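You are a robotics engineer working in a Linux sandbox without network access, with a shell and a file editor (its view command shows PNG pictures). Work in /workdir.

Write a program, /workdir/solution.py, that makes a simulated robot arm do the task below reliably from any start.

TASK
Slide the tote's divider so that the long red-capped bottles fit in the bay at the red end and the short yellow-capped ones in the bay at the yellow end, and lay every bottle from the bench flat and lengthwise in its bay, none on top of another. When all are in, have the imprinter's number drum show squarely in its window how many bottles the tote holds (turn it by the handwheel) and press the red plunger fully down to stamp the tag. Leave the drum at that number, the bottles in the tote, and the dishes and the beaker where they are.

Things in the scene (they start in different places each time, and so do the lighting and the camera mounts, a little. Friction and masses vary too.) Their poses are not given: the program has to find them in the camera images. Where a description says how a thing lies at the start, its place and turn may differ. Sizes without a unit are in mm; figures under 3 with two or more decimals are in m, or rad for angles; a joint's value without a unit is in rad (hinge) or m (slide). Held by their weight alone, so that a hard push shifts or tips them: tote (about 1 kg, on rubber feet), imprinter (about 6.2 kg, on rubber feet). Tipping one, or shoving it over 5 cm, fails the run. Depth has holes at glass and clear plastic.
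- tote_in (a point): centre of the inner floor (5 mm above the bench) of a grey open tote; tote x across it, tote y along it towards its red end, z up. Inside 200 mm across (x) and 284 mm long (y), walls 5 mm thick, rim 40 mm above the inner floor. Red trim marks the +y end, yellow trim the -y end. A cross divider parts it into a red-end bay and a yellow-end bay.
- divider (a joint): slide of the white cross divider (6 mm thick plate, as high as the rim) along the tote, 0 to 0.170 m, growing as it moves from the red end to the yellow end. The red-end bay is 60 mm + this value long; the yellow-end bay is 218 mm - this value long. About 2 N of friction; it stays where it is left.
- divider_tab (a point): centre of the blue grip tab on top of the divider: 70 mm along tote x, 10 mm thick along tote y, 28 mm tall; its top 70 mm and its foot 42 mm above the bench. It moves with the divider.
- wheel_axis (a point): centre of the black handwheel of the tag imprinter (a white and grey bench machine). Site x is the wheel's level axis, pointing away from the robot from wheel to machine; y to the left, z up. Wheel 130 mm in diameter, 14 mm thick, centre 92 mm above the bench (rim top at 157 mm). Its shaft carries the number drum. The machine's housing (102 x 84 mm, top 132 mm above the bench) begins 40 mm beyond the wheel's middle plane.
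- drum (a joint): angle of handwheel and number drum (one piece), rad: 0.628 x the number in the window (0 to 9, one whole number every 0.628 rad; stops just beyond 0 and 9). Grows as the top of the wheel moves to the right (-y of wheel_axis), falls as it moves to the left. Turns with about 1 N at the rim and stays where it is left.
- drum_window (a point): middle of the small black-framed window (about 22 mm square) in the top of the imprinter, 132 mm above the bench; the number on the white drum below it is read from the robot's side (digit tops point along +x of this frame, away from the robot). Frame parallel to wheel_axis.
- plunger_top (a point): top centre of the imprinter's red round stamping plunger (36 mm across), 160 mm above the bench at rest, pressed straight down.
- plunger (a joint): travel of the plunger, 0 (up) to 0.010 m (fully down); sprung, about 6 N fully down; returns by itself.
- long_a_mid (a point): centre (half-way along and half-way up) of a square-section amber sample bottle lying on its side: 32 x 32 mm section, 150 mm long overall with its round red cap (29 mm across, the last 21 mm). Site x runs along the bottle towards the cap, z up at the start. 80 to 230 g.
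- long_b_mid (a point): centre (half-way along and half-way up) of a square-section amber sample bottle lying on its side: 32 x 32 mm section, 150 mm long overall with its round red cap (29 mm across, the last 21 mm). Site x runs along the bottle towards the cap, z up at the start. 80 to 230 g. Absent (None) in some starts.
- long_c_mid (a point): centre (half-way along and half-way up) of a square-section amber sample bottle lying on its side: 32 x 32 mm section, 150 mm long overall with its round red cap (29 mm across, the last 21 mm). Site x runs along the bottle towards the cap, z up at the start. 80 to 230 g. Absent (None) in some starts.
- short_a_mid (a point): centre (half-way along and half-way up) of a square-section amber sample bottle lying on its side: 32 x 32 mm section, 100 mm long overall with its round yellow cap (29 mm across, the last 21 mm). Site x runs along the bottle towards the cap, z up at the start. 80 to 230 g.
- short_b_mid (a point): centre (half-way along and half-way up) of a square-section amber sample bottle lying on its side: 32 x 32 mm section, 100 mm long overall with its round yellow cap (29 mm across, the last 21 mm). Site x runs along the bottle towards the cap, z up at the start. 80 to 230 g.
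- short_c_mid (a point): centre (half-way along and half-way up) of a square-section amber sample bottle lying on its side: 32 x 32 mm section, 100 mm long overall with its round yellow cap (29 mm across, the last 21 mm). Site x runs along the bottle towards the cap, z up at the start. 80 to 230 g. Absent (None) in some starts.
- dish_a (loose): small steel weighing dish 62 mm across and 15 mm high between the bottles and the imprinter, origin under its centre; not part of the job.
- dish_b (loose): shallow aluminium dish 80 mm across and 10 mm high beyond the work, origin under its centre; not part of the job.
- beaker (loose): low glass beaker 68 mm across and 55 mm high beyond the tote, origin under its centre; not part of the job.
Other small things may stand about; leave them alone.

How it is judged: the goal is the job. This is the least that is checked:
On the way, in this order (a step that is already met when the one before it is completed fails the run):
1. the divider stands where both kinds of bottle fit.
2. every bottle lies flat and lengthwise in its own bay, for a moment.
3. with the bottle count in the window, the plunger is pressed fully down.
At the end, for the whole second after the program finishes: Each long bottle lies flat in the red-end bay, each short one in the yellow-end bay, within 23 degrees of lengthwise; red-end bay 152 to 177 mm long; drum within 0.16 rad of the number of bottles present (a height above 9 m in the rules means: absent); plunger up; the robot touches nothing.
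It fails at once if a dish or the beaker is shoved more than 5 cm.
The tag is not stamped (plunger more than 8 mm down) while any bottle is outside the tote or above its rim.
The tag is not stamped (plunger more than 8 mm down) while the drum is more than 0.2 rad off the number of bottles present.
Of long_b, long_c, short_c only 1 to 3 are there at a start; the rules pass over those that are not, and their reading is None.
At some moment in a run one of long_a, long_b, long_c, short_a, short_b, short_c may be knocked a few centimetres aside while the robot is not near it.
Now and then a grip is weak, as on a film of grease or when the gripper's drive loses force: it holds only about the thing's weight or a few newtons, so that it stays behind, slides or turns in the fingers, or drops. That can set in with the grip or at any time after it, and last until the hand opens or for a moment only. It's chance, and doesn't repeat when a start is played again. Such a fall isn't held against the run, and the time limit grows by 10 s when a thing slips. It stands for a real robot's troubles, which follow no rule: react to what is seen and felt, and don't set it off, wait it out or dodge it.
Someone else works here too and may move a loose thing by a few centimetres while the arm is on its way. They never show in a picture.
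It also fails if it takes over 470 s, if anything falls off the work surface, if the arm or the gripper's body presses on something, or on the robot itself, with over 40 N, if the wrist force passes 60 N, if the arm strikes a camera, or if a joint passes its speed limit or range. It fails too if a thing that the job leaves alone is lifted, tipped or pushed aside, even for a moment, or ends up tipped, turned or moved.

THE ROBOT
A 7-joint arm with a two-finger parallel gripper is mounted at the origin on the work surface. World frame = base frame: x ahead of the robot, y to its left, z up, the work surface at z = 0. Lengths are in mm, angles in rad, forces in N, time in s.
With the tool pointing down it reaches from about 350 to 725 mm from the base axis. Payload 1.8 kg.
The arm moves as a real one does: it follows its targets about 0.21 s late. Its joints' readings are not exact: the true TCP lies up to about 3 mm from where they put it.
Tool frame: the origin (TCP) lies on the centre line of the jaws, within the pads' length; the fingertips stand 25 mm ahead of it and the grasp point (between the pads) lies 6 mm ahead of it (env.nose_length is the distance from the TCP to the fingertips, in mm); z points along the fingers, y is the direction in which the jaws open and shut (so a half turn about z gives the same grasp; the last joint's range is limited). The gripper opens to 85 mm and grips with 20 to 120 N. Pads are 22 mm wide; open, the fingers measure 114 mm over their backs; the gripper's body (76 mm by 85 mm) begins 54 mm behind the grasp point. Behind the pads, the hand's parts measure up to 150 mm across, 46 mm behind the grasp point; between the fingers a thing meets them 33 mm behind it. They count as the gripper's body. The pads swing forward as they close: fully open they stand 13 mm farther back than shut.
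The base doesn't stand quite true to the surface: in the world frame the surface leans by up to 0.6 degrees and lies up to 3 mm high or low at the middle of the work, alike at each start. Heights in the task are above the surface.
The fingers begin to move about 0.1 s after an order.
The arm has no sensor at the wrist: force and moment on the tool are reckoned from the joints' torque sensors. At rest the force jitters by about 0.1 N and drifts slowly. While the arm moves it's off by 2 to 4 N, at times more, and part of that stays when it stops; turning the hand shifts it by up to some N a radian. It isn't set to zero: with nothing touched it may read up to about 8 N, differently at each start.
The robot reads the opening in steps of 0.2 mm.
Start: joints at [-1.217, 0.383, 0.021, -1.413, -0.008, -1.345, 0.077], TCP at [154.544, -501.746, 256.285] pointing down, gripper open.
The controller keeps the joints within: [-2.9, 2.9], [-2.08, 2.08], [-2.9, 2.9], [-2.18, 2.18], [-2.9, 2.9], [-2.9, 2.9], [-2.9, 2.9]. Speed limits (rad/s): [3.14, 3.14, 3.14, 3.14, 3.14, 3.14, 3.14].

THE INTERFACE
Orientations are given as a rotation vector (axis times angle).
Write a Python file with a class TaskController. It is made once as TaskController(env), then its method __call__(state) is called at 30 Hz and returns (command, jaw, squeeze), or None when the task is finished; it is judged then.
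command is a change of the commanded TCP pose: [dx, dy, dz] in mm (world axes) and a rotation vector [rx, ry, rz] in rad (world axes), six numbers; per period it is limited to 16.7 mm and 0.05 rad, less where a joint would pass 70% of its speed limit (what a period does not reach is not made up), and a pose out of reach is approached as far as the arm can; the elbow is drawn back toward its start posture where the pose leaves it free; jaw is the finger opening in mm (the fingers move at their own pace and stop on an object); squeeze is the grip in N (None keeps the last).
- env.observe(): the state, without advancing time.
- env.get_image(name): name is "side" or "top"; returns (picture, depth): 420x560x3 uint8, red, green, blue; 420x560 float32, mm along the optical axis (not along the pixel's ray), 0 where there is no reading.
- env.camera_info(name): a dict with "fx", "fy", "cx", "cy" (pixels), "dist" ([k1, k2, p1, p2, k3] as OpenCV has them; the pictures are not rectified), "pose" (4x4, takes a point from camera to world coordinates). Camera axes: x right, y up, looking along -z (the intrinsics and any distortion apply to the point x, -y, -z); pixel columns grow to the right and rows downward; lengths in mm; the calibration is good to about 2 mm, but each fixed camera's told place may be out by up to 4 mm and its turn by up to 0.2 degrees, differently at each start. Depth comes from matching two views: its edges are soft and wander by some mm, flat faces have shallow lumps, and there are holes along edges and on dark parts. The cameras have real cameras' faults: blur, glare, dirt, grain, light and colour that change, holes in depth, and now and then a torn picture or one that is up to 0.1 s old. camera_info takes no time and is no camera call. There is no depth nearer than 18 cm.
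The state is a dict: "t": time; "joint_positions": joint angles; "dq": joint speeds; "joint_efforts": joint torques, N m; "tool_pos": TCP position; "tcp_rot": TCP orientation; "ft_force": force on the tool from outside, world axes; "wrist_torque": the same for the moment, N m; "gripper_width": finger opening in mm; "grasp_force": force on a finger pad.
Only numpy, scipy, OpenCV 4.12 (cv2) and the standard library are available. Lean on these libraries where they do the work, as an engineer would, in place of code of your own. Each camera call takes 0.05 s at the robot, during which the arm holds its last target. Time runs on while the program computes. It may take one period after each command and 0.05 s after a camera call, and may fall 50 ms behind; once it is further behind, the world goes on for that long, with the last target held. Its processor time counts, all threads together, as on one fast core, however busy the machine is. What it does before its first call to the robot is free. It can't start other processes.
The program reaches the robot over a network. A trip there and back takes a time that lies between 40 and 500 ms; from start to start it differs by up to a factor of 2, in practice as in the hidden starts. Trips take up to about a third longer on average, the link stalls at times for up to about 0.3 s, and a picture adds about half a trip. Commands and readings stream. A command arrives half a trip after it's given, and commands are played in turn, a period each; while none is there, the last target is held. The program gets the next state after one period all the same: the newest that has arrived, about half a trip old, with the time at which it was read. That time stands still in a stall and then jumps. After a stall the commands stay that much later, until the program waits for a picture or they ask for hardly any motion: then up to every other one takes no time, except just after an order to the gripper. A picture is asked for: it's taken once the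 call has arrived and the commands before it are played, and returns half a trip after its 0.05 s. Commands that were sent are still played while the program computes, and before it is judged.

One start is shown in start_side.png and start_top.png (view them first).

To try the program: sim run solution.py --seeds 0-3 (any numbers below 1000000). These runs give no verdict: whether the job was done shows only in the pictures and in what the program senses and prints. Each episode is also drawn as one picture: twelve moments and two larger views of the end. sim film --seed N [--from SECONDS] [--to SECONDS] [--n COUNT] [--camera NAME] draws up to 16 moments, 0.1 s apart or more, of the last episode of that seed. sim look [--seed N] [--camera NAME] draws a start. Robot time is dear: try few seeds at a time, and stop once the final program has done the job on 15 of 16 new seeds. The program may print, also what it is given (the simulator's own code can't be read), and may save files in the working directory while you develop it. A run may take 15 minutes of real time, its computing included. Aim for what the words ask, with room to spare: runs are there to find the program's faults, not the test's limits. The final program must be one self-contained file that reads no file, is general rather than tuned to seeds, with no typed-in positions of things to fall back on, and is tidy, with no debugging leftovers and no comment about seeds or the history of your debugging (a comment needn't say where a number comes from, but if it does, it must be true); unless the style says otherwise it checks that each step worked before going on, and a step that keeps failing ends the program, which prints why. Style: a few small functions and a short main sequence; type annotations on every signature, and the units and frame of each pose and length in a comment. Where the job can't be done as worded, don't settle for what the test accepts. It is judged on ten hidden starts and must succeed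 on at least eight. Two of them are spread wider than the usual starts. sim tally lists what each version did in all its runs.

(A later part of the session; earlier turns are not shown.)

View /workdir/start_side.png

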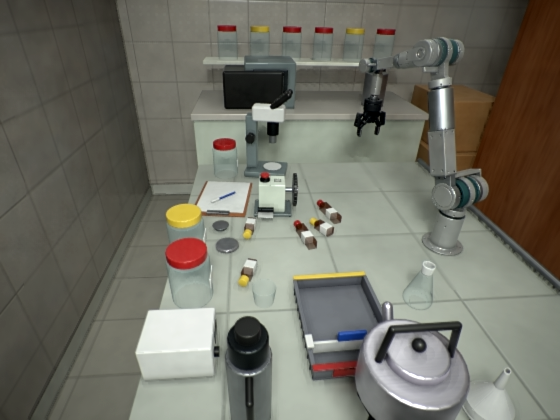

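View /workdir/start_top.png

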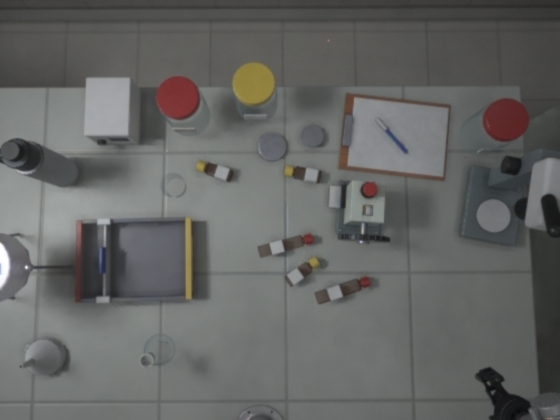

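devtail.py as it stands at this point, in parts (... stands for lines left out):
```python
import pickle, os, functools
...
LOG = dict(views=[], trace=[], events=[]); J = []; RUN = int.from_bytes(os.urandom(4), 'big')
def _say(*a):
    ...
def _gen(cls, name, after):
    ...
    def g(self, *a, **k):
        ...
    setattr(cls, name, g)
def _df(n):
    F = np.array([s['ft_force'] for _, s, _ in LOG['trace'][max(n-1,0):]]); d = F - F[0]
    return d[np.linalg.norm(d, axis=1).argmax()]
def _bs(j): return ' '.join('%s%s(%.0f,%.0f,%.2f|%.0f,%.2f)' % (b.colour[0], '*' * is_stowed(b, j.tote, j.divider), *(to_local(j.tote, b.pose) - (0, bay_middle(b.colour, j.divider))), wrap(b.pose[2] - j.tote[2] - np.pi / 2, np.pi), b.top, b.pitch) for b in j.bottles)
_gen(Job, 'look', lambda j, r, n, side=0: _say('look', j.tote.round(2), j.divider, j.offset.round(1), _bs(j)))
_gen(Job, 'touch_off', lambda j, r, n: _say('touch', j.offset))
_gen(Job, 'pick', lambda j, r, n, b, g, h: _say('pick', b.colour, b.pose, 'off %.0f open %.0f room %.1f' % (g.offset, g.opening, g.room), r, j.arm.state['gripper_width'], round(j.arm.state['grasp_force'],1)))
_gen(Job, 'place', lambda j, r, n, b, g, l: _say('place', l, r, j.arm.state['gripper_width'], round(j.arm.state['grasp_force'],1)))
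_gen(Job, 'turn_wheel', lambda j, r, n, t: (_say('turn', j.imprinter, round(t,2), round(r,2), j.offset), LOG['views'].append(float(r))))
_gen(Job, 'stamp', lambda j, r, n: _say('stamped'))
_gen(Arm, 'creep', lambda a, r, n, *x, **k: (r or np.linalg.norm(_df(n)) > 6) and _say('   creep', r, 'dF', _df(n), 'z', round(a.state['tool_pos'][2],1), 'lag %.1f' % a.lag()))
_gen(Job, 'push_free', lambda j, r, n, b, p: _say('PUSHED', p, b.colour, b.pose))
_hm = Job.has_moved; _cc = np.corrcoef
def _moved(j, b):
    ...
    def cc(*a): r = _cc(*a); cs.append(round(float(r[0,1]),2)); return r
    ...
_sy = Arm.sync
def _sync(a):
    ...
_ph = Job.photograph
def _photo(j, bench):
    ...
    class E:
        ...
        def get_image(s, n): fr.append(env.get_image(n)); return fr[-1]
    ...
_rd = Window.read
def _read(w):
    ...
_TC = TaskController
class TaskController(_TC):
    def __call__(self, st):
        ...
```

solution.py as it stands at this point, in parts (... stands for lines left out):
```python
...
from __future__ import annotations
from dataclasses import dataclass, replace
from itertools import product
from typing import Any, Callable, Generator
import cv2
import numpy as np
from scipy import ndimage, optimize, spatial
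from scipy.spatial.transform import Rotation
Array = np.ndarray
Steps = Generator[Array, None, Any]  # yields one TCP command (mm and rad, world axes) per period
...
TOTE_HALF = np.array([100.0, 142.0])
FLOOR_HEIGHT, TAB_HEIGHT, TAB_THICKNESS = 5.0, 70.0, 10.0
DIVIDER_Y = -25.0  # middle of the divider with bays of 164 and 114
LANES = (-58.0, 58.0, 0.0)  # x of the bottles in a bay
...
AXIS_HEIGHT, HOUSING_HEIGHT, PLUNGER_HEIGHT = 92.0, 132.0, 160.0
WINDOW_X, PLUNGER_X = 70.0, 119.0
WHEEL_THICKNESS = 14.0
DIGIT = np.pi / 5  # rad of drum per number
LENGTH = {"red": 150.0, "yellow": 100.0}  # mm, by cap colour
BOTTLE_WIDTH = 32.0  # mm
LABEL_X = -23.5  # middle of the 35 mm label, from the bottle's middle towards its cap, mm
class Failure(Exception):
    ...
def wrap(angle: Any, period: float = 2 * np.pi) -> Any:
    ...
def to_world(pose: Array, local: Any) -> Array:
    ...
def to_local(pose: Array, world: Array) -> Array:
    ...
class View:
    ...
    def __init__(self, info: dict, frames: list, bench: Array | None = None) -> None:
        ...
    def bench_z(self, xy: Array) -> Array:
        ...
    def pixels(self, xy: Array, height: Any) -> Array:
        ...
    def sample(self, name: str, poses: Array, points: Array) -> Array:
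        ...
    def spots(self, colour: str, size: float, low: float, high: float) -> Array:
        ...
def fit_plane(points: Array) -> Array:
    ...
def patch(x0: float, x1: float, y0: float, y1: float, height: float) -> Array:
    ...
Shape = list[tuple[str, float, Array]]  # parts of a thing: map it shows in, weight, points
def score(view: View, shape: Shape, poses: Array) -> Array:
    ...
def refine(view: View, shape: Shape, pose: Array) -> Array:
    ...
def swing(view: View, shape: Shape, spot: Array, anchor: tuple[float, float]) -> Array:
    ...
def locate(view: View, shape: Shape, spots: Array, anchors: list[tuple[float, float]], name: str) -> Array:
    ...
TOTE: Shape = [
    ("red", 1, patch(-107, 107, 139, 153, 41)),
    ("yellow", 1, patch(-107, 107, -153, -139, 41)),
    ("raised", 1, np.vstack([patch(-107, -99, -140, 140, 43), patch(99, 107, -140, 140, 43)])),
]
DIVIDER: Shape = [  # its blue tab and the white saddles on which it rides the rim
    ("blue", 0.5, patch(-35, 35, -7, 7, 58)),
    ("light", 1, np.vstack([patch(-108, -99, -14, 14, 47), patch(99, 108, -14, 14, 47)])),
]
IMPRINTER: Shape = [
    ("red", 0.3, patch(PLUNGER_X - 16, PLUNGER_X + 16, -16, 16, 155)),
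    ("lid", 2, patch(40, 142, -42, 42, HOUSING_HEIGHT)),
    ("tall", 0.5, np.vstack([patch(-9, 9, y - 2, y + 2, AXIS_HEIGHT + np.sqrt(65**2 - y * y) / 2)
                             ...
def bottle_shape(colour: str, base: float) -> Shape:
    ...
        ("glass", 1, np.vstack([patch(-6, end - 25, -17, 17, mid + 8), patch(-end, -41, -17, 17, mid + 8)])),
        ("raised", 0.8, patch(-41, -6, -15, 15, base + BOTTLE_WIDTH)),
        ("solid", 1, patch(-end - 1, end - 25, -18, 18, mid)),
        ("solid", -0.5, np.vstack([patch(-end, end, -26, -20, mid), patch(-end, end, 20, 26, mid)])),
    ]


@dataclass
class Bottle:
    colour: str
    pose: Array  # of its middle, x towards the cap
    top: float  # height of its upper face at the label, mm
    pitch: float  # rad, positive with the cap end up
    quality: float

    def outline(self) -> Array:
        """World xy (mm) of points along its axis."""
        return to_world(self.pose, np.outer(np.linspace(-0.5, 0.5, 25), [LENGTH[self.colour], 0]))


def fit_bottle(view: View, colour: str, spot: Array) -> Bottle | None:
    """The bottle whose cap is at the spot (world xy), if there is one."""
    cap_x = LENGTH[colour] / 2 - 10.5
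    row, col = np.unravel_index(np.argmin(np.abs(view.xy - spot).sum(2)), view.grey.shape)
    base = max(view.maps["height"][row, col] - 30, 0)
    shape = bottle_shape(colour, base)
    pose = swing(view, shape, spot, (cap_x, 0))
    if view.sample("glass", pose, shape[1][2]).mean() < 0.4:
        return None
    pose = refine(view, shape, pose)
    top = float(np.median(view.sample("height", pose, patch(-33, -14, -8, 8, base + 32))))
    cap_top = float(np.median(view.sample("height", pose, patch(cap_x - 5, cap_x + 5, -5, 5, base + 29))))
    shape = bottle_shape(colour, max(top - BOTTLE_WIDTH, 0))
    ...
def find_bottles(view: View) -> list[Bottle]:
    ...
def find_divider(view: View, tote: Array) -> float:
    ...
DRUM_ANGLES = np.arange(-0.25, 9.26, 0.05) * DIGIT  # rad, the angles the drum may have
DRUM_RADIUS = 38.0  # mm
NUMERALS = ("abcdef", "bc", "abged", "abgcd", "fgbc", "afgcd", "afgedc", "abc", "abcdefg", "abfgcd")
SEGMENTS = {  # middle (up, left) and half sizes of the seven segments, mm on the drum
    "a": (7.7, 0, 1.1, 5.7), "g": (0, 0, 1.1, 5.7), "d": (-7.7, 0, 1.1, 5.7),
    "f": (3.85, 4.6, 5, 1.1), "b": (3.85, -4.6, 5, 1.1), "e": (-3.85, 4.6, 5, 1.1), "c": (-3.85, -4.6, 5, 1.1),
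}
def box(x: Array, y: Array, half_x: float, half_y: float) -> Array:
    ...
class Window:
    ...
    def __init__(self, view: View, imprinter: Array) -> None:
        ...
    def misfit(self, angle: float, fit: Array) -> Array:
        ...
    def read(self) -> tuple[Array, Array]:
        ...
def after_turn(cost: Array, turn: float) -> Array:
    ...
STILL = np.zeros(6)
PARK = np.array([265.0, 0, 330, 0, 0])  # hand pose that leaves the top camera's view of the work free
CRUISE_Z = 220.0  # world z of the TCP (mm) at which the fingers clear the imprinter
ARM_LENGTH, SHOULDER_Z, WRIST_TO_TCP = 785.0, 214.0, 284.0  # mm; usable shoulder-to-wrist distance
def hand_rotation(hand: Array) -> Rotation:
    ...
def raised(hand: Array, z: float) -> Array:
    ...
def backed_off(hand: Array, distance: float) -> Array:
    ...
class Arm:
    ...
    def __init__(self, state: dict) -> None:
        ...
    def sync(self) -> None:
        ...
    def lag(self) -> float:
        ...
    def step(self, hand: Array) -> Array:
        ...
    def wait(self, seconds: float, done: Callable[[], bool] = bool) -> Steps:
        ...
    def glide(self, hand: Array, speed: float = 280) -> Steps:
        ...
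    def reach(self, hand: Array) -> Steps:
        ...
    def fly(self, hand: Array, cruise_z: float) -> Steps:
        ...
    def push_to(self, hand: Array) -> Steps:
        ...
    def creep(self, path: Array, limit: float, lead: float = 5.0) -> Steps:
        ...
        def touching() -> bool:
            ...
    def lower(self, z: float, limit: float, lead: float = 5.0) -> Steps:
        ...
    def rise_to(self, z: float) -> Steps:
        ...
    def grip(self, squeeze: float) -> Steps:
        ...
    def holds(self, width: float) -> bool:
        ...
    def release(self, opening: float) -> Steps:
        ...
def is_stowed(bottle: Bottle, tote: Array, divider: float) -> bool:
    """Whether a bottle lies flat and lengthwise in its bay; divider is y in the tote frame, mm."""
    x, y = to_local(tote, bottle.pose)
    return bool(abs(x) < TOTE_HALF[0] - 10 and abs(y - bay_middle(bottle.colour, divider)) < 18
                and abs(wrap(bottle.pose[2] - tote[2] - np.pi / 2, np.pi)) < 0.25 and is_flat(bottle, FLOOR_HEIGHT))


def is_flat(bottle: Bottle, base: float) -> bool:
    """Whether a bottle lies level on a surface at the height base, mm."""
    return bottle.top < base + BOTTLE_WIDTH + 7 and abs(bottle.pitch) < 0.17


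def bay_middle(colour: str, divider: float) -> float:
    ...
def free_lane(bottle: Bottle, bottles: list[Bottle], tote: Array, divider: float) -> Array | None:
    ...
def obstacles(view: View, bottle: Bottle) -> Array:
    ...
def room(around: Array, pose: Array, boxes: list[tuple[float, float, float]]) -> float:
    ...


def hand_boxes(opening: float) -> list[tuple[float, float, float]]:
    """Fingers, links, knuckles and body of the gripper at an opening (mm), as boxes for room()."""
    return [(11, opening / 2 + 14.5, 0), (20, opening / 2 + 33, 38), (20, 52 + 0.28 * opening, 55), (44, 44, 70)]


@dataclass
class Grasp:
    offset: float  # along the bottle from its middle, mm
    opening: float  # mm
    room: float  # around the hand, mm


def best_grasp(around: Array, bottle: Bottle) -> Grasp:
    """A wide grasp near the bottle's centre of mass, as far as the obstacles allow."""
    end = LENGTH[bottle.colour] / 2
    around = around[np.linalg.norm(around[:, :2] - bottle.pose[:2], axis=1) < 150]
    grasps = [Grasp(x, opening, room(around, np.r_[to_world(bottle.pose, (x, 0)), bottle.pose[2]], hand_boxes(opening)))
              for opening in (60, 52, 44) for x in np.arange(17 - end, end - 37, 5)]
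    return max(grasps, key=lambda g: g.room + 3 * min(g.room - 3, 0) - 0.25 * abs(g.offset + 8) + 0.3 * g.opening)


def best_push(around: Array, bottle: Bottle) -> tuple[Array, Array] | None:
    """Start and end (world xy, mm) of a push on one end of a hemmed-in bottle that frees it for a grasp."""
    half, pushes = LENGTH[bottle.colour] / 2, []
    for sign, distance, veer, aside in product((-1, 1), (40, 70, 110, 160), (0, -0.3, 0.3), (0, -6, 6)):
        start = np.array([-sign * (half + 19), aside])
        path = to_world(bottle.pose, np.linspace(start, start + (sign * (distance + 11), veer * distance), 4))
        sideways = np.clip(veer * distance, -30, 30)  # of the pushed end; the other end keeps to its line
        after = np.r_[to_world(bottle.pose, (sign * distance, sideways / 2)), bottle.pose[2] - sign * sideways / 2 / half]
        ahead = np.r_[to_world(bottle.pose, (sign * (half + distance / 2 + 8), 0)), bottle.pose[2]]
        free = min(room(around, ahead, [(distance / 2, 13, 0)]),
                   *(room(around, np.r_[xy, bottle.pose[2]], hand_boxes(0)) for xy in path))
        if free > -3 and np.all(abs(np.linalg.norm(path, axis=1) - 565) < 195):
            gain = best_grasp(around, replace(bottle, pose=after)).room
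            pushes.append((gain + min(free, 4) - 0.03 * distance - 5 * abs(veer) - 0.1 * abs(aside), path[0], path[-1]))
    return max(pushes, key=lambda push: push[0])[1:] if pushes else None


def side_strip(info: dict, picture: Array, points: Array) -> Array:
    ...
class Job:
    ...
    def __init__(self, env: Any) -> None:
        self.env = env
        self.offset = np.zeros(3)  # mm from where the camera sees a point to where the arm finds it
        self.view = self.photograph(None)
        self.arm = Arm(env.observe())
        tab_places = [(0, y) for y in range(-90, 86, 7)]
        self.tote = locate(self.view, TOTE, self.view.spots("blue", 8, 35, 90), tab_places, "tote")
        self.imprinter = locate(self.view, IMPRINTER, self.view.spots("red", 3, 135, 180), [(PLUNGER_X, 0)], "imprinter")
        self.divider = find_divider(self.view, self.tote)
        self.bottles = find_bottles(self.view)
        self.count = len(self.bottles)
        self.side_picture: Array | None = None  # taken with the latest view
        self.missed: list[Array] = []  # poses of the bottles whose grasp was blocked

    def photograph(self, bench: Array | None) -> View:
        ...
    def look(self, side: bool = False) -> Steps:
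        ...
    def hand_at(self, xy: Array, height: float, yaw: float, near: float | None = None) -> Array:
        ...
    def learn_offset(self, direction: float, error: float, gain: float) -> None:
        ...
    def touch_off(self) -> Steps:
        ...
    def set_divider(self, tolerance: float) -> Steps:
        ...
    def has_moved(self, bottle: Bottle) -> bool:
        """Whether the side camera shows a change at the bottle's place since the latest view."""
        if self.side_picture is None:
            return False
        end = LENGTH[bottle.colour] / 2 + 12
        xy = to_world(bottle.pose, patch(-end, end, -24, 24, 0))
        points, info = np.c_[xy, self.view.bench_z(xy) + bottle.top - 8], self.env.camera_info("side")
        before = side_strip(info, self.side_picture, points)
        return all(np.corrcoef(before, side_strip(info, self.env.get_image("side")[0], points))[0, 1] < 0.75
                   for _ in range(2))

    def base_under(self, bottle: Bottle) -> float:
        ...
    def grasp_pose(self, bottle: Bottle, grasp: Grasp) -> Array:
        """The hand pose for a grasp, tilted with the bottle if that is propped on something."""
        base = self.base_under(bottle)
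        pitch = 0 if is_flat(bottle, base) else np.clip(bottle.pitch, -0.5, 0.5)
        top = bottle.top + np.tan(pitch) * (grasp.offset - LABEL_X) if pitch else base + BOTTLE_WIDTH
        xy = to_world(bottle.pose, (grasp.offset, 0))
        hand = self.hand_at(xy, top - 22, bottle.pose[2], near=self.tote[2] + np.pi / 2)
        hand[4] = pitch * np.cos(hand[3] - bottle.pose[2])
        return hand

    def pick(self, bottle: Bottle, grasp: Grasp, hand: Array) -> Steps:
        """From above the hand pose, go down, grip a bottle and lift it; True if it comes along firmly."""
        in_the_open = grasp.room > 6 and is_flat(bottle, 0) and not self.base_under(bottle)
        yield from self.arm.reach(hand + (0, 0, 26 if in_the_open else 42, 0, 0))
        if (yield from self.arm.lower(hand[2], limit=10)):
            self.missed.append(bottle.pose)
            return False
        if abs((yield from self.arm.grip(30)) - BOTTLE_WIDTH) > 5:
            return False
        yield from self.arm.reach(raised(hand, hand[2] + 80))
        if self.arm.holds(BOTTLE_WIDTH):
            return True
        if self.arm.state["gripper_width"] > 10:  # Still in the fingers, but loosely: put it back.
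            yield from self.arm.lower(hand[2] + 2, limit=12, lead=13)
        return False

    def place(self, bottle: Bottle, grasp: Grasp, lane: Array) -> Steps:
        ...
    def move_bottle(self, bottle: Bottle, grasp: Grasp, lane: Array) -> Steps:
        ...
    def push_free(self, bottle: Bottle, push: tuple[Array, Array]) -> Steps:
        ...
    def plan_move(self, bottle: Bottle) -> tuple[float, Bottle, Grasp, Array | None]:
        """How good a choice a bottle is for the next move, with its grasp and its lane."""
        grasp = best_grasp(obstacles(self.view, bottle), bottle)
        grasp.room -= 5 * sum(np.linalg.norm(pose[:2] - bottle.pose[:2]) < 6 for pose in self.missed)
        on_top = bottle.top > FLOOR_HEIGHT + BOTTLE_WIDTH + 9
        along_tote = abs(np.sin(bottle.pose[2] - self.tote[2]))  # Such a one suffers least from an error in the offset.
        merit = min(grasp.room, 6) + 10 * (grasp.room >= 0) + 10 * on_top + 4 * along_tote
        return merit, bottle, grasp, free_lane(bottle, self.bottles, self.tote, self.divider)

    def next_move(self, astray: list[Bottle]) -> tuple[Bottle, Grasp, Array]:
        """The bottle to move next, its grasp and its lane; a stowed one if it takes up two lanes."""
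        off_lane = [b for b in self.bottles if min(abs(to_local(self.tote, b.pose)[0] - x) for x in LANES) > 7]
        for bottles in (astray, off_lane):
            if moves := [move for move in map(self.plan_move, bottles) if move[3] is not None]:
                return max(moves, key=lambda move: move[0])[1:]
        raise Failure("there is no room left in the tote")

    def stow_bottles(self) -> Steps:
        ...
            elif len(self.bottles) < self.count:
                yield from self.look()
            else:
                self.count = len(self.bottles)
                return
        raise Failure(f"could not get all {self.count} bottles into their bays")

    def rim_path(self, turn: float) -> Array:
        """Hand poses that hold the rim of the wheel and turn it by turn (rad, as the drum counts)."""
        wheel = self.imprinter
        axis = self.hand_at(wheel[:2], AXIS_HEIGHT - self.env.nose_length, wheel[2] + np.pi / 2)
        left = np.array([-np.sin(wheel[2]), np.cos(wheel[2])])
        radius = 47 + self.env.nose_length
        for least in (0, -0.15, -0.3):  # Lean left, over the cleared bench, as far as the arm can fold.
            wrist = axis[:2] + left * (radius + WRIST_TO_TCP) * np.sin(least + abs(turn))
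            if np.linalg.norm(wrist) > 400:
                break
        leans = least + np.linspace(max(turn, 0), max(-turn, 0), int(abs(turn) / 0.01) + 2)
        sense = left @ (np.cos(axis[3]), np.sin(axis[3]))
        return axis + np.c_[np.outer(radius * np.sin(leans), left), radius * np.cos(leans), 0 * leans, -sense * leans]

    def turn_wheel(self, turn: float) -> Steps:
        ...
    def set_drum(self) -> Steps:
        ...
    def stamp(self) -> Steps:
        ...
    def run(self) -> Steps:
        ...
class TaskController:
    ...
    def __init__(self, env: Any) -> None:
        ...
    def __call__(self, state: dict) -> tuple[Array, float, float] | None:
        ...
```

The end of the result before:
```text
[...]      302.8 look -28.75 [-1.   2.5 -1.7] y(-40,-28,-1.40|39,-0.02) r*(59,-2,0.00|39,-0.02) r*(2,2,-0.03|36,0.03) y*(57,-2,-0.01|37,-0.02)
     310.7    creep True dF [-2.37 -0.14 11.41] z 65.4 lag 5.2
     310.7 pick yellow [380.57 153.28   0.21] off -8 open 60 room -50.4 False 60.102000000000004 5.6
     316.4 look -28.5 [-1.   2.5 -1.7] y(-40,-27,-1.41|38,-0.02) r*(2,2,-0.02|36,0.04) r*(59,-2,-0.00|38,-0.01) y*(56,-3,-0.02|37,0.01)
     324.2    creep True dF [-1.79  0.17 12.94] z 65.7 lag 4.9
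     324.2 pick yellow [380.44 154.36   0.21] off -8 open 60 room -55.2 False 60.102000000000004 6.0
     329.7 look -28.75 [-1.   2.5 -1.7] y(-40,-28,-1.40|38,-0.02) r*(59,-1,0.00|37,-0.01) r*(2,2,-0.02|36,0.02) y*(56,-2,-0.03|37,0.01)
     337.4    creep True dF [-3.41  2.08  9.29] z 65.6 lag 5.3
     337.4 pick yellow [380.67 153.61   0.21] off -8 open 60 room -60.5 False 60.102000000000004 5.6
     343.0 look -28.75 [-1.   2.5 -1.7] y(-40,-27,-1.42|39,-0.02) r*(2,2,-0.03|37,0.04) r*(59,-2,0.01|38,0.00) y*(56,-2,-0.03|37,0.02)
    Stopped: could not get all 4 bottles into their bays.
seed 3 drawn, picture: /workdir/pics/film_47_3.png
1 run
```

```bash
cd /workdir; python3 - <<'E'
s=open('solution.py').read()
def rep(a,b):
    global s
    assert s.count(a)==1,(s.count(a),a); s=s.replace(a,b)
def between(a,b,new):
    global s
    i=s.index(a);j=s.index(b,i); s=s[:i]+new+s[j:]
rep("abs(bottle.pitch) < 0.17","abs(bottle.pitch) < 0.25"); rep("np.pi)) < 0.25 and is_flat","np.pi)) < 0.3 and is_flat")
rep("[0, 1] < 0.75","[0, 1] < 0.82")
between("@dataclass\nclass Grasp","def best_push",'''@dataclass
class Grasp:
    offset: float  # along the bottle from its middle, mm
    aside: float  # to the left of its axis, mm
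    opening: float  # mm
    room: float  # around the hand, mm


def best_grasp(around: Array, bottle: Bottle) -> Grasp:
    """A wide, centred grasp near the bottle's centre of mass, as far as the obstacles allow."""
    end, grasps = LENGTH[bottle.colour] / 2, []
    around = around[np.linalg.norm(around[:, :2] - bottle.pose[:2], axis=1) < 150]
    for x, (y, opening) in product(np.arange(12 - end, end - 34, 5), ((0, 60), (0, 52), (0, 44), (8, 54), (-8, 54))):
        pose = np.r_[to_world(bottle.pose, (x, y)), bottle.pose[2]]
        grasps.append(Grasp(x, y, opening, room(around, pose, hand_boxes(opening))))
    return max(grasps, key=lambda g: g.room + 3 * min(g.room - 3, 0) + 0.3 * g.opening
               - 0.25 * abs(g.offset + 8) - abs(g.aside))


''')
rep("to_world(bottle.pose, (grasp.offset, 0))","to_world(bottle.pose, (grasp.offset, grasp.aside))")
rep("- BOTTLE_WIDTH) > 5:","- BOTTLE_WIDTH) > 3:")
rep('''        if (yield from self.arm.lower(hand[2], limit=10)):
            self.missed.append(bottle.pose)
            return False
        if abs((yield from self.arm.grip(30)) - BOTTLE_WIDTH) > 3:
            return False
''','''        blocked = yield from self.arm.lower(hand[2], limit=10)
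        if blocked or abs((yield from self.arm.grip(30)) - BOTTLE_WIDTH) > 3:
            self.missed.append(bottle.pose)
            return False
''')
rep("whose grasp was blocked","at which a grasp went wrong")
between("        grasp = best_grasp(obstacles(self.view, bottle), bottle)\n        grasp.room","        on_top",'''        misses = sum(np.linalg.norm(pose[:2] - bottle.pose[:2]) < 6 for pose in self.missed)
        if misses > 3:
            raise Failure(f"the fingers find no room beside a {bottle.colour}-capped bottle")
        grasp = best_grasp(obstacles(self.view, bottle), bottle)
        grasp.room -= 5 * misses
''')
between("    def next_move","    def rim_path",'''    def next_move(self, astray: list[Bottle]) -> tuple[Bottle, Grasp, Array] | None:
        """The bottle to move next, its grasp and its lane; a stowed one if it takes up two lanes."""
        off_lane = [b for b in self.bottles if min(abs(to_local(self.tote, b.pose)[0] - x) for x in LANES) > 7]
        for bottles in (astray, off_lane):
            if moves := [move for move in map(self.plan_move, bottles) if move[3] is not None]:
                return max(moves, key=lambda move: move[0])[1:]
        return None

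    def stow_bottles(self) -> Steps:
        """Move bottles until all are seen lying in their bays."""
        for _ in range(18):
            yield from self.set_divider(tolerance=4.5)
            astray = [b for b in self.bottles if not is_stowed(b, self.tote, self.divider)]
            if not astray and len(self.bottles) >= self.count:
                self.count = len(self.bottles)
                return
            if not astray or not (move := self.next_move(astray)):
                yield from self.look(side=True)
                continue
            bottle, grasp, lane = move
            if grasp.room < 0 and (push := best_push(obstacles(self.view, bottle), bottle)):
                yield from self.push_free(bottle, push)
            else:
                yield from self.move_bottle(bottle, grasp, lane)
        raise Failure(f"could not get all {self.count} bottles into their bays")

''')
open('solution.py','w').write(s)
E
sed -i "s/'off %.0f open %.0f room %.1f' % (g.offset,/'off %.0f,%.0f open %.0f room %.1f' % (g.offset, g.aside,/" devtail.py
cat -n solution.py; awk 'length>120{print FILENAME": "FNR}' solution.py
```

```text
     1	"""Sort the bottles into the tote, set the imprinter's drum to their number and stamp the tag.
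     2	
     3	Lengths are in mm, angles in rad, forces in N and times in s. A "pose" is (x, y, yaw) in the world
     4	frame as the top camera sees it; a "height" is measured from the bench.
     5	"""
     6	from __future__ import annotations
     7	
     8	from dataclasses import dataclass, replace
     9	from itertools import product
    10	from typing import Any, Callable, Generator
    11	
    12	import cv2
    13	import numpy as np
    14	from scipy import ndimage, optimize, spatial
    15	from scipy.spatial.transform import Rotation
    16	
    17	Array = np.ndarray
    18	Steps = Generator[Array, None, Any]  # yields one TCP command (mm and rad, world axes) per period
    19	
    20	# Tote frame (x across, y towards the red end), mm.
    21	TOTE_HALF = np.array([100.0, 142.0])
    22	FLOOR_HEIGHT, TAB_HEIGHT, TAB_THICKNESS = 5.0, 70.0, 10.0
    23	DIVIDER_Y = -25.0  # middle of the divider with bays of 164 and 114
    24	LANES = (-58.0, 58.0, 0.0)  # x of the bottles in a bay
    25	
    26	# Imprinter frame (origin under the wheel's centre, x along its axis), mm.
    27	AXIS_HEIGHT, HOUSING_HEIGHT, PLUNGER_HEIGHT = 92.0, 132.0, 160.0
    28	WINDOW_X, PLUNGER_X = 70.0, 119.0
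    29	WHEEL_THICKNESS = 14.0
    30	DIGIT = np.pi / 5  # rad of drum per number
    31	
    32	LENGTH = {"red": 150.0, "yellow": 100.0}  # mm, by cap colour
    33	BOTTLE_WIDTH = 32.0  # mm
    34	LABEL_X = -23.5  # middle of the 35 mm label, from the bottle's middle towards its cap, mm
    35	
    36	
    37	class Failure(Exception):
    38	    """A step that cannot be made to work."""
    39	
    40	
    41	def wrap(angle: Any, period: float = 2 * np.pi) -> Any:
    42	    """The equivalent angle nearest to zero, rad."""
    43	    return (angle + period / 2) % period - period / 2
    44	
    45	
    46	def to_world(pose: Array, local: Any) -> Array:
    47	    """World xy (mm) of points given in the frame of a pose."""
    48	    x, y = np.moveaxis(np.asarray(local, float)[..., :2], -1, 0)
    49	    c, s = np.cos(pose[..., 2]), np.sin(pose[..., 2])
    50	    return np.stack([pose[..., 0] + c * x - s * y, pose[..., 1] + s * x + c * y], -1)
    51	
    52	
    53	def to_local(pose: Array, world: Array) -> Array:
    54	    """World points as xy (mm) in the frame of a pose."""
    55	    return to_world(np.array([0, 0, -pose[2]]), world[..., :2] - pose[:2])
    56	
    57	
    58	# ---------------------------------------------------------------- seeing
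    59	
    60	
    61	class View:
    62	    """Several frames of the top camera merged into colour and height maps, one value per pixel."""
    63	
    64	    def __init__(self, info: dict, frames: list, bench: Array | None = None) -> None:
    65	        self.info = info
    66	        rgb = np.median([picture for picture, _ in frames], 0).astype(np.float32)
    67	        depths = np.array([depth for _, depth in frames])
    68	        readings = (depths > 0).sum(0)
    69	        depth = depths.sum(0) / np.maximum(readings, 1)
    70	        seen = readings > 0
    71	        row, col = np.indices(depth.shape)
    72	        rays = np.dstack([(col - info["cx"]) / info["fx"], (info["cy"] - row) / info["fy"], -np.ones(row.shape)])
    73	        self.rays = rays @ info["pose"][:3, :3].T  # world axes
    74	        eye = info["pose"][:3, 3]
    75	        cloud = eye + self.rays * np.where(seen, depth, (25 - eye[2]) / self.rays[..., 2])[..., None]  # holes: z = 25
    76	        self.xy = cloud[..., :2]  # world, mm
    77	        self.in_reach = (self.xy[..., 0] > 150) & (np.linalg.norm(self.xy, axis=2) < 850)
    78	        flat = seen & self.in_reach & (abs(cloud[..., 2]) < 20)
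    79	        self.bench = fit_plane(cloud[flat][::7]) if bench is None else bench
    80	        height = np.where(seen, cloud[..., 2] - self.bench_z(self.xy), 0)
    81	        self.grey = rgb @ np.array([0.3, 0.59, 0.11])
    82	        rgb /= np.median(rgb[flat], 0)
    83	        rgb /= cv2.GaussianBlur(rgb.mean(2), (0, 0), 30)[..., None] + 0.02
    84	        r, g, b = np.moveaxis(rgb, 2, 0)
    85	        glass = 1.0 - seen
    86	        self.maps = {
    87	            "red": np.minimum(r - 2 * g + b, r - b).clip(0),
    88	            "yellow": (g - b - abs(r - g) / 2).clip(0),
    89	            "blue": (b - np.maximum(r, g)).clip(0),
    90	            "light": rgb.mean(2),
    91	            "height": height,
    92	            "glass": glass,
    93	            "raised": np.clip((height - 10) / 32, 0, 1) * (height < 120),
    94	            "solid": np.clip((height - 12) / 12 + 2 * glass, 0, 1).clip(glass),
    95	            "tall": np.clip((height - 50) / 60, 0, 1),
    96	            "lid": np.clip((height - 100) / 30, 0, 1),
    97	        }
    98	
    99	    def bench_z(self, xy: Array) -> Array:
   100	        """World z (mm) of the bench under world xy."""
   101	        return xy @ self.bench[:2] + self.bench[2]
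   102	
   103	    def pixels(self, xy: Array, height: Any) -> Array:
   104	        """(row, column) of points at world xy and a height."""
   105	        point = np.concatenate([xy, (self.bench_z(xy) + height)[..., None]], -1)
   106	        x, y, z = np.moveaxis((point - self.info["pose"][:3, 3]) @ self.info["pose"][:3, :3], -1, 0)
   107	        return np.array([self.info["cy"] + self.info["fy"] * y / z, self.info["cx"] - self.info["fx"] * x / z])
   108	
   109	    def sample(self, name: str, poses: Array, points: Array) -> Array:
   110	        """A map's values at points (x, y, height) in the frame of each pose."""
   111	        pixels = self.pixels(to_world(poses[..., None, :], points), points[:, 2])
   112	        return ndimage.map_coordinates(self.maps[name], pixels, order=1)
   113	
   114	    def spots(self, colour: str, size: float, low: float, high: float) -> Array:
   115	        """World xy (mm) of the peaks of a colour, smoothed over size pixels, between two heights."""
   116	        height = self.maps["height"]
   117	        smooth = cv2.GaussianBlur(self.maps[colour] * ((height > low) & (height < high)), (0, 0), size)
   118	        peaks = (smooth == ndimage.maximum_filter(smooth, 9)) & (smooth > 0.1 / size) & self.in_reach
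   119	        return np.array([self.xy[r, c] for r, c in np.argwhere(peaks)]).reshape(-1, 2)
   120	
   121	
   122	def fit_plane(points: Array) -> Array:
   123	    """(a, b, c) of the plane z = ax + by + c through most of the world points, mm."""
   124	    terms = np.c_[points[:, :2], np.ones(len(points))]
   125	    return optimize.least_squares(lambda c: terms @ c - points[:, 2], np.zeros(3), loss="cauchy", f_scale=3).x
   126	
   127	
   128	def patch(x0: float, x1: float, y0: float, y1: float, height: float) -> Array:
   129	    """Points (x, y, height) that cover a level rectangle in a thing's own frame, mm."""
   130	    xs, ys = (np.linspace(a, b, 2 * int(np.ceil((b - a) / 3)) + 1)[1::2] for a, b in ((x0, x1), (y0, y1)))
   131	    return np.array([(x, y, height) for x in xs for y in ys])
   132	
   133	
   134	Shape = list[tuple[str, float, Array]]  # parts of a thing: map it shows in, weight, points
   135	
   136	
   137	def score(view: View, shape: Shape, poses: Array) -> Array:
   138	    """How well a shape fits the view at each pose."""
   139	    return sum(weight * view.sample(name, poses, points).mean(-1) for name, weight, points in shape)
   140	
   141	
   142	def refine(view: View, shape: Shape, pose: Array) -> Array:
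   143	    """The best-fitting pose near the given one."""
   144	    steps = np.array([4, 4, 0.05])
   145	    options = {"initial_simplex": np.vstack([np.zeros(3), np.eye(3)]), "xatol": 0.03, "fatol": 1e-4}
   146	    best = optimize.minimize(lambda d: -score(view, shape, pose + d * steps), np.zeros(3),
   147	                             method="Nelder-Mead", options=options)
   148	    return pose + best.x * steps
   149	
   150	
   151	def swing(view: View, shape: Shape, spot: Array, anchor: tuple[float, float]) -> Array:
   152	    """The best pose among those that put the shape's anchor (own frame, mm) on a spot (world xy)."""
   153	    poses = np.c_[np.zeros((72, 2)), np.linspace(-np.pi, np.pi, 72, endpoint=False)]
   154	    poses[:, :2] = spot - to_world(poses, anchor)
   155	    return poses[np.argmax(score(view, shape, poses))]
   156	
   157	
   158	def locate(view: View, shape: Shape, spots: Array, anchors: list[tuple[float, float]], name: str) -> Array:
   159	    """The pose of the one thing with this shape that has one of the anchors on one of the spots."""
   160	    poses = np.array([swing(view, shape, spot, anchor) for spot in spots for anchor in anchors])
   161	    if not len(poses):
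   162	        raise Failure(f"the {name} is not in sight")
   163	    return refine(view, shape, refine(view, shape, poses[np.argmax(score(view, shape, poses))]))
   164	
   165	
   166	TOTE: Shape = [
   167	    ("red", 1, patch(-107, 107, 139, 153, 41)),
   168	    ("yellow", 1, patch(-107, 107, -153, -139, 41)),
   169	    ("raised", 1, np.vstack([patch(-107, -99, -140, 140, 43), patch(99, 107, -140, 140, 43)])),
   170	]
   171	DIVIDER: Shape = [  # its blue tab and the white saddles on which it rides the rim
   172	    ("blue", 0.5, patch(-35, 35, -7, 7, 58)),
   173	    ("light", 1, np.vstack([patch(-108, -99, -14, 14, 47), patch(99, 108, -14, 14, 47)])),
   174	]
   175	IMPRINTER: Shape = [
   176	    ("red", 0.3, patch(PLUNGER_X - 16, PLUNGER_X + 16, -16, 16, 155)),
   177	    ("lid", 2, patch(40, 142, -42, 42, HOUSING_HEIGHT)),
   178	    ("tall", 0.5, np.vstack([patch(-9, 9, y - 2, y + 2, AXIS_HEIGHT + np.sqrt(65**2 - y * y) / 2)
   179	                             for y in range(-62, 63, 4)])),
   180	]
   181	
   182	
   183	def bottle_shape(colour: str, base: float) -> Shape:
   184	    """Cap, glass, label, outline and surroundings of a bottle whose underside is at the height base."""
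   185	    end, mid = LENGTH[colour] / 2, base + BOTTLE_WIDTH / 2
   186	    return [
   187	        (colour, 0.7, patch(end - 22, end + 1, -14, 14, mid)),
   188	        ("glass", 1, np.vstack([patch(-6, end - 25, -17, 17, mid + 8), patch(-end, -41, -17, 17, mid + 8)])),
   189	        ("raised", 0.8, patch(-41, -6, -15, 15, base + BOTTLE_WIDTH)),
   190	        ("solid", 1, patch(-end - 1, end - 25, -18, 18, mid)),
   191	        ("solid", -0.5, np.vstack([patch(-end, end, -26, -20, mid), patch(-end, end, 20, 26, mid)])),
   192	    ]
   193	
   194	
   195	@dataclass
   196	class Bottle:
   197	    colour: str
   198	    pose: Array  # of its middle, x towards the cap
   199	    top: float  # height of its upper face at the label, mm
   200	    pitch: float  # rad, positive with the cap end up
   201	    quality: float
   202	
   203	    def outline(self) -> Array:
   204	        """World xy (mm) of points along its axis."""
   205	        return to_world(self.pose, np.outer(np.linspace(-0.5, 0.5, 25), [LENGTH[self.colour], 0]))
   206	
   207	
   208	def fit_bottle(view: View, colour: str, spot: Array) -> Bottle | None:
   209	    """The bottle whose cap is at the spot (world xy), if there is one."""
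   210	    cap_x = LENGTH[colour] / 2 - 10.5
   211	    row, col = np.unravel_index(np.argmin(np.abs(view.xy - spot).sum(2)), view.grey.shape)
   212	    base = max(view.maps["height"][row, col] - 30, 0)
   213	    shape = bottle_shape(colour, base)
   214	    pose = swing(view, shape, spot, (cap_x, 0))
   215	    if view.sample("glass", pose, shape[1][2]).mean() < 0.4:
   216	        return None
   217	    pose = refine(view, shape, pose)
   218	    top = float(np.median(view.sample("height", pose, patch(-33, -14, -8, 8, base + 32))))
   219	    cap_top = float(np.median(view.sample("height", pose, patch(cap_x - 5, cap_x + 5, -5, 5, base + 29))))
   220	    shape = bottle_shape(colour, max(top - BOTTLE_WIDTH, 0))
   221	    pose = refine(view, shape, pose)
   222	    cap, glass, label = (view.sample(name, pose, points).mean() for name, _, points in shape[:3])
   223	    if cap < 0.05 or glass < 0.7 or label < 0.3 or top < 24:
   224	        return None
   225	    return Bottle(colour, pose, top, float(np.arctan2(cap_top + 4 - top, cap_x - LABEL_X)), glass + label + min(cap, 0.2))
   226	
   227	
   228	def find_bottles(view: View) -> list[Bottle]:
   229	    """All lying bottles in sight, without fits that reuse parts of a better one."""
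   230	    fits = [fit_bottle(view, colour, spot) for colour in LENGTH for spot in view.spots(colour, 2.5, 12, 115)]
   231	    bottles: list[Bottle] = []
   232	    for fit in sorted(filter(None, fits), key=lambda b: -b.quality):
   233	        taken = np.vstack([np.zeros((1, 2))] + [b.outline() for b in bottles if fit.top < b.top + 15])
   234	        if np.mean(spatial.distance.cdist(fit.outline(), taken).min(1) < 18) < 0.25:
   235	            bottles.append(fit)
   236	    return bottles
   237	
   238	
   239	def find_divider(view: View, tote: Array) -> float:
   240	    """y (mm, tote frame) of the divider."""
   241	    ys = np.arange(-100, 90, 0.25)
   242	    poses = np.c_[to_world(tote, np.outer(ys, [0, 1])), np.full(len(ys), tote[2])]
   243	    return float(ys[np.argmax(score(view, DIVIDER, poses))])
   244	
   245	
   246	# ---------------------------------------------------------------- reading the drum
   247	
   248	DRUM_ANGLES = np.arange(-0.25, 9.26, 0.05) * DIGIT  # rad, the angles the drum may have
   249	DRUM_RADIUS = 38.0  # mm
   250	NUMERALS = ("abcdef", "bc", "abged", "abgcd", "fgbc", "afgcd", "afgedc", "abc", "abcdefg", "abfgcd")
   251	SEGMENTS = {  # middle (up, left) and half sizes of the seven segments, mm on the drum
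   252	    "a": (7.7, 0, 1.1, 5.7), "g": (0, 0, 1.1, 5.7), "d": (-7.7, 0, 1.1, 5.7),
   253	    "f": (3.85, 4.6, 5, 1.1), "b": (3.85, -4.6, 5, 1.1), "e": (-3.85, 4.6, 5, 1.1), "c": (-3.85, -4.6, 5, 1.1),
   254	}
   255	
   256	
   257	def box(x: Array, y: Array, half_x: float, half_y: float) -> Array:
   258	    """1 inside a centred rectangle and 0 outside, with a soft edge; mm."""
   259	    return np.clip(0.5 + (half_x - abs(x)) / 0.8, 0, 1) * np.clip(0.5 + (half_y - abs(y)) / 0.8, 0, 1)
   260	
   261	
   262	class Window:
   263	    """The few pixels that show the drum's window, and a drawing of the window to compare them with."""
   264	
   265	    def __init__(self, view: View, imprinter: Array) -> None:
   266	        middle = to_world(imprinter, (WINDOW_X, 0))
   267	        row, col = view.pixels(middle, HOUSING_HEIGHT).round().astype(int)
   268	        crop = view.grey[row - 9:row + 10, col - 9:col + 10]
   269	        fine = np.mgrid[-28:29, -28:29] / 3 + np.array([row, col])[:, None, None]
   270	        rays = np.dstack([ndimage.map_coordinates(view.rays[..., i], fine, order=1) for i in range(3)])
   271	        eye = view.info["pose"][:3, 3]
   272	        hits = eye + rays * (view.bench_z(middle) + HOUSING_HEIGHT - eye[2]) / rays[..., 2:]
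< truncated lines 273-618 >
...  618	                return
   619	            slack = 15 * np.sign(DIVIDER_Y - self.divider)  # mm from the tab's middle to the hand's while pushing
   620	            start, end, free = (self.hand_at(to_world(self.tote, (0, y)), TAB_HEIGHT - 19, self.tote[2])
   621	                                for y in (self.divider, DIVIDER_Y + slack, DIVIDER_Y))
   622	            end[3] = free[3] = start[3]
   623	            self.arm.jaw = 2 * abs(slack) + TAB_THICKNESS
   624	            yield from self.arm.fly(start + (0, 0, 22, 0, 0), start[2] + 40)
   625	            left_at = np.inf
   626	            if not (yield from self.arm.lower(start[2], limit=10)):
   627	                yield from self.arm.push_to(end)
   628	                left_at = to_local(self.tote, self.arm.state["tool_pos"] - self.offset)[1] - slack
   629	                yield from self.arm.glide(free)
   630	            yield from self.look(side=True)
   631	            self.learn_offset(self.tote[2] + np.pi / 2, self.divider - left_at, 0.5 if attempt else 1)
   632	        raise Failure("the divider does not stay at its place")
   633	
   634	    def has_moved(self, bottle: Bottle) -> bool:
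   635	        """Whether the side camera shows a change at the bottle's place since the latest view."""
   636	        if self.side_picture is None:
   637	            return False
   638	        end = LENGTH[bottle.colour] / 2 + 12
   639	        xy = to_world(bottle.pose, patch(-end, end, -24, 24, 0))
   640	        points, info = np.c_[xy, self.view.bench_z(xy) + bottle.top - 8], self.env.camera_info("side")
   641	        before = side_strip(info, self.side_picture, points)
   642	        return all(np.corrcoef(before, side_strip(info, self.env.get_image("side")[0], points))[0, 1] < 0.82
   643	                   for _ in range(2))
   644	
   645	    def base_under(self, bottle: Bottle) -> float:
   646	        """Height (mm) of the floor at a bottle's place: the tote's or the bench."""
   647	        return FLOOR_HEIGHT * np.all(abs(to_local(self.tote, bottle.pose)) < TOTE_HALF)
   648	
   649	    def grasp_pose(self, bottle: Bottle, grasp: Grasp) -> Array:
   650	        """The hand pose for a grasp, tilted with the bottle if that is propped on something."""
   651	        base = self.base_under(bottle)
   652	        pitch = 0 if is_flat(bottle, base) else np.clip(bottle.pitch, -0.5, 0.5)
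   653	        top = bottle.top + np.tan(pitch) * (grasp.offset - LABEL_X) if pitch else base + BOTTLE_WIDTH
   654	        xy = to_world(bottle.pose, (grasp.offset, grasp.aside))
   655	        hand = self.hand_at(xy, top - 22, bottle.pose[2], near=self.tote[2] + np.pi / 2)
   656	        hand[4] = pitch * np.cos(hand[3] - bottle.pose[2])
   657	        return hand
   658	
   659	    def pick(self, bottle: Bottle, grasp: Grasp, hand: Array) -> Steps:
   660	        """From above the hand pose, go down, grip a bottle and lift it; True if it comes along firmly."""
   661	        in_the_open = grasp.room > 6 and is_flat(bottle, 0) and not self.base_under(bottle)
   662	        yield from self.arm.reach(hand + (0, 0, 26 if in_the_open else 42, 0, 0))
   663	        blocked = yield from self.arm.lower(hand[2], limit=10)
   664	        if blocked or abs((yield from self.arm.grip(30)) - BOTTLE_WIDTH) > 3:
   665	            self.missed.append(bottle.pose)
   666	            return False
   667	        yield from self.arm.reach(raised(hand, hand[2] + 80))
   668	        if self.arm.holds(BOTTLE_WIDTH):
   669	            return True
   670	        if self.arm.state["gripper_width"] > 10:  # Still in the fingers, but loosely: put it back.
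   671	            yield from self.arm.lower(hand[2] + 2, limit=12, lead=13)
   672	        return False
   673	
   674	    def place(self, bottle: Bottle, grasp: Grasp, lane: Array) -> Steps:
   675	        """Take the gripped bottle to lane (tote xy, mm); True if it stayed in the hand and went all the way down."""
   676	        along = grasp.offset * np.cos(self.arm.hand[3] - bottle.pose[2])  # mm along tool x
   677	        hand = self.hand_at(to_world(self.tote, lane), FLOOR_HEIGHT + 12, self.tote[2] + np.pi / 2, self.arm.hand[3])
   678	        hand[:2] += along * np.array([np.cos(hand[3]), np.sin(hand[3])])
   679	        yield from self.arm.fly(hand + (0, 0, 73, 0, 0), hand[2] + 73)  # The bottle passes over the tab.
   680	        if self.arm.state["gripper_width"] < BOTTLE_WIDTH - 8:
   681	            return False
   682	        return not (yield from self.arm.lower(hand[2], limit=12, lead=13))
   683	
   684	    def move_bottle(self, bottle: Bottle, grasp: Grasp, lane: Array) -> Steps:
   685	        """One try at laying a bottle at lane (tote xy, mm), and a look at the outcome."""
   686	        hand = self.grasp_pose(bottle, grasp)
   687	        self.arm.jaw = grasp.opening
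   688	        yield from self.arm.glide(raised(hand, CRUISE_Z))
   689	        yield from self.arm.glide(raised(hand, hand[2] + 100))
   690	        moved = self.has_moved(bottle)
   691	        laid = not moved and (yield from self.pick(bottle, grasp, hand)) and (yield from self.place(bottle, grasp, lane))
   692	        if self.arm.jaw == 0:
   693	            yield from self.arm.release(max(self.arm.state["gripper_width"], BOTTLE_WIDTH) + 11)
   694	        yield from self.arm.rise_to(110 if laid else CRUISE_Z)
   695	        yield from self.look(side=not moved)  # A bottle that the side camera cannot see must not block the job.
   696	        if laid and self.bottles:
   697	            error = min((to_local(self.tote, b.pose) - lane for b in self.bottles), key=np.linalg.norm)
   698	            self.learn_offset(self.tote[2], error[0], 0.7)
   699	
   700	    def push_free(self, bottle: Bottle, push: tuple[Array, Array]) -> Steps:
   701	        """Push a hemmed-in bottle along with the closed fingers, from one world xy (mm) to another."""
   702	        start, end = (self.hand_at(xy, self.base_under(bottle) + 11, bottle.pose[2]) for xy in push)
   703	        end[3] = start[3]
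   704	        self.arm.jaw = 0.0
   705	        yield from self.arm.fly(start + (0, 0, 42, 0, 0), CRUISE_Z)
   706	        if not (yield from self.arm.lower(start[2], limit=10)):
   707	            yield from self.arm.creep(np.linspace(start, end, int(np.linalg.norm(end - start)) + 2), limit=12, lead=15)
   708	            yield from self.arm.glide(self.arm.hand + 10 * (start - end) / np.linalg.norm(end - start))
   709	        yield from self.arm.rise_to(CRUISE_Z)
   710	        yield from self.look(side=True)
   711	
   712	    def plan_move(self, bottle: Bottle) -> tuple[float, Bottle, Grasp, Array | None]:
   713	        """How good a choice a bottle is for the next move, with its grasp and its lane."""
   714	        misses = sum(np.linalg.norm(pose[:2] - bottle.pose[:2]) < 6 for pose in self.missed)
   715	        if misses > 3:
   716	            raise Failure(f"the fingers find no room beside a {bottle.colour}-capped bottle")
   717	        grasp = best_grasp(obstacles(self.view, bottle), bottle)
   718	        grasp.room -= 5 * misses
   719	        on_top = bottle.top > FLOOR_HEIGHT + BOTTLE_WIDTH + 9
   720	        along_tote = abs(np.sin(bottle.pose[2] - self.tote[2]))  # Such a one suffers least from an error in the offset.
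   721	        merit = min(grasp.room, 6) + 10 * (grasp.room >= 0) + 10 * on_top + 4 * along_tote
   722	        return merit, bottle, grasp, free_lane(bottle, self.bottles, self.tote, self.divider)
   723	
   724	    def next_move(self, astray: list[Bottle]) -> tuple[Bottle, Grasp, Array] | None:
   725	        """The bottle to move next, its grasp and its lane; a stowed one if it takes up two lanes."""
   726	        off_lane = [b for b in self.bottles if min(abs(to_local(self.tote, b.pose)[0] - x) for x in LANES) > 7]
   727	        for bottles in (astray, off_lane):
   728	            if moves := [move for move in map(self.plan_move, bottles) if move[3] is not None]:
   729	                return max(moves, key=lambda move: move[0])[1:]
   730	        return None
   731	
   732	    def stow_bottles(self) -> Steps:
   733	        """Move bottles until all are seen lying in their bays."""
   734	        for _ in range(18):
   735	            yield from self.set_divider(tolerance=4.5)
   736	            astray = [b for b in self.bottles if not is_stowed(b, self.tote, self.divider)]
   737	            if not astray and len(self.bottles) >= self.count:
   738	                self.count = len(self.bottles)
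   739	                return
   740	            if not astray or not (move := self.next_move(astray)):
   741	                yield from self.look(side=True)
   742	                continue
   743	            bottle, grasp, lane = move
   744	            if grasp.room < 0 and (push := best_push(obstacles(self.view, bottle), bottle)):
   745	                yield from self.push_free(bottle, push)
   746	            else:
   747	                yield from self.move_bottle(bottle, grasp, lane)
   748	        raise Failure(f"could not get all {self.count} bottles into their bays")
   749	
   750	    def rim_path(self, turn: float) -> Array:
   751	        """Hand poses that hold the rim of the wheel and turn it by turn (rad, as the drum counts)."""
   752	        wheel = self.imprinter
   753	        axis = self.hand_at(wheel[:2], AXIS_HEIGHT - self.env.nose_length, wheel[2] + np.pi / 2)
   754	        left = np.array([-np.sin(wheel[2]), np.cos(wheel[2])])
   755	        radius = 47 + self.env.nose_length
   756	        for least in (0, -0.15, -0.3):  # Lean left, over the cleared bench, as far as the arm can fold.
   757	            wrist = axis[:2] + left * (radius + WRIST_TO_TCP) * np.sin(least + abs(turn))
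   758	            if np.linalg.norm(wrist) > 400:
   759	                break
   760	        leans = least + np.linspace(max(turn, 0), max(-turn, 0), int(abs(turn) / 0.01) + 2)
   761	        sense = left @ (np.cos(axis[3]), np.sin(axis[3]))
   762	        return axis + np.c_[np.outer(radius * np.sin(leans), left), radius * np.cos(leans), 0 * leans, -sense * leans]
   763	
   764	    def turn_wheel(self, turn: float) -> Steps:
   765	        """Pinch the top of the wheel and turn it by turn (rad); returns how far the hand turned, rad."""
   766	        path = self.rim_path(turn)
   767	        self.arm.jaw = 34.0
   768	        yield from self.arm.fly(backed_off(path[0], 23), CRUISE_Z + 15)
   769	        blocked = yield from self.arm.creep(np.linspace(self.arm.hand, path[0], 40), limit=10)
   770	        if not blocked and abs((yield from self.arm.grip(20)) - WHEEL_THICKNESS) < 5:
   771	            axis = np.array([np.cos(self.imprinter[2]), np.sin(self.imprinter[2]), 0])
   772	            pull = axis * ((self.arm.state["tool_pos"] - path[0, :3]) @ axis)  # The pinch centres the hand on the wheel.
   773	            self.offset += pull
   774	            force = np.array(self.arm.state["ft_force"])
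   775	            yield from self.arm.creep(path + np.r_[pull, 0, 0], limit=25, lead=10)
   776	            inward = (self.arm.state["ft_force"] - force) @ self.arm.rotation.apply([0, 0, 1])
   777	            if abs(turn) > 0.3:  # The rim pulls or pushes on a hand whose arc lies to one side of its own.
   778	                self.learn_offset(self.imprinter[2] + np.pi / 2, -np.sign(turn) * inward / 6, 0.6)
   779	        turned = np.sign(turn) * abs(self.arm.hand[4] - path[0, 4])
   780	        yield from self.arm.release(34)
   781	        yield from self.arm.glide(backed_off(self.arm.hand, 55))
   782	        return turned
   783	
   784	    def set_drum(self) -> Steps:
   785	        """Turn the drum by at most one number at a time until the readings agree that it shows the count."""
   786	        goal, cost = self.count * DIGIT, np.zeros(len(DRUM_ANGLES))
   787	        for _ in range(12):
   788	            reading, shift = Window(self.view, self.imprinter).read()
   789	            self.imprinter[:2] = to_world(self.imprinter, shift)
   790	            cost = cost + reading - (cost + reading).min()
   791	            angle, plausible = DRUM_ANGLES[cost.argmin()], DRUM_ANGLES[cost < 4]
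   792	            if abs(angle - goal) < 0.07 and np.all(abs(plausible - goal) < 0.3):
   793	                return
   794	            aims = (round(angle / DIGIT) + np.array([-1, 0, 1])) * DIGIT
   795	            aim = min((a for a in aims if 0.07 < abs(a - angle) < 1.2 * DIGIT), key=lambda a: abs(a - goal))
   796	            cost = after_turn(cost, (yield from self.turn_wheel(aim - angle)))
   797	            yield from self.look()
   798	        raise Failure(f"could not make the drum show {self.count}")
   799	
   800	    def stamp(self) -> Steps:
   801	        """Press the plunger against its end stop with the closed fingers."""
   802	        for _ in range(3):
   803	            top = self.hand_at(to_world(self.imprinter, (PLUNGER_X, 0)), PLUNGER_HEIGHT, self.imprinter[2])
   804	            self.arm.jaw = 0.0
   805	            yield from self.arm.fly(top + (0, 0, 7, 0, 0), CRUISE_Z + 15)
   806	            stopped = yield from self.arm.lower(top[2] - 20, limit=15, lead=3)
   807	            yield from self.arm.wait(0.4)
   808	            travel = top[2] - self.arm.state["tool_pos"][2]
   809	            yield from self.arm.rise_to(CRUISE_Z + 15)
   810	            yield from self.look()
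   811	            if stopped and 5 < travel < 17:
   812	                return
   813	        raise Failure("the plunger does not go fully down")
   814	
   815	    def run(self) -> Steps:
   816	        """The main sequence."""
   817	        yield from self.arm.reach(PARK)
   818	        yield from self.touch_off()
   819	        yield from self.set_divider(tolerance=3)
   820	        self.count = max(self.count, len(self.bottles))
   821	        yield from self.stow_bottles()
   822	        yield from self.set_drum()
   823	        yield from self.stow_bottles()
   824	        yield from self.stamp()
   825	        yield from self.stow_bottles()
   826	        yield from self.arm.reach(PARK)
   827	        print(f"Done: {self.count} bottles stowed, tag stamped.")
   828	
   829	
   830	class TaskController:
   831	    """Plays the job's commands, one per period."""
   832	
   833	    def __init__(self, env: Any) -> None:
   834	        self.job = Job(env)
   835	        self.commands = self.job.run()
   836	
   837	    def __call__(self, state: dict) -> tuple[Array, float, float] | None:
   838	        self.job.arm.state = state
   839	        try:
   840	            return next(self.commands), self.job.arm.jaw, self.job.arm.squeeze
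   841	        except StopIteration:
   842	            return None
   843	        except Failure as failure:
   844	            print(f"Stopped: {failure}.")
   845	            return None
solution.py: 225
solution.py: 534
solution.py: 566
solution.py: 691
solution.py: 772
```

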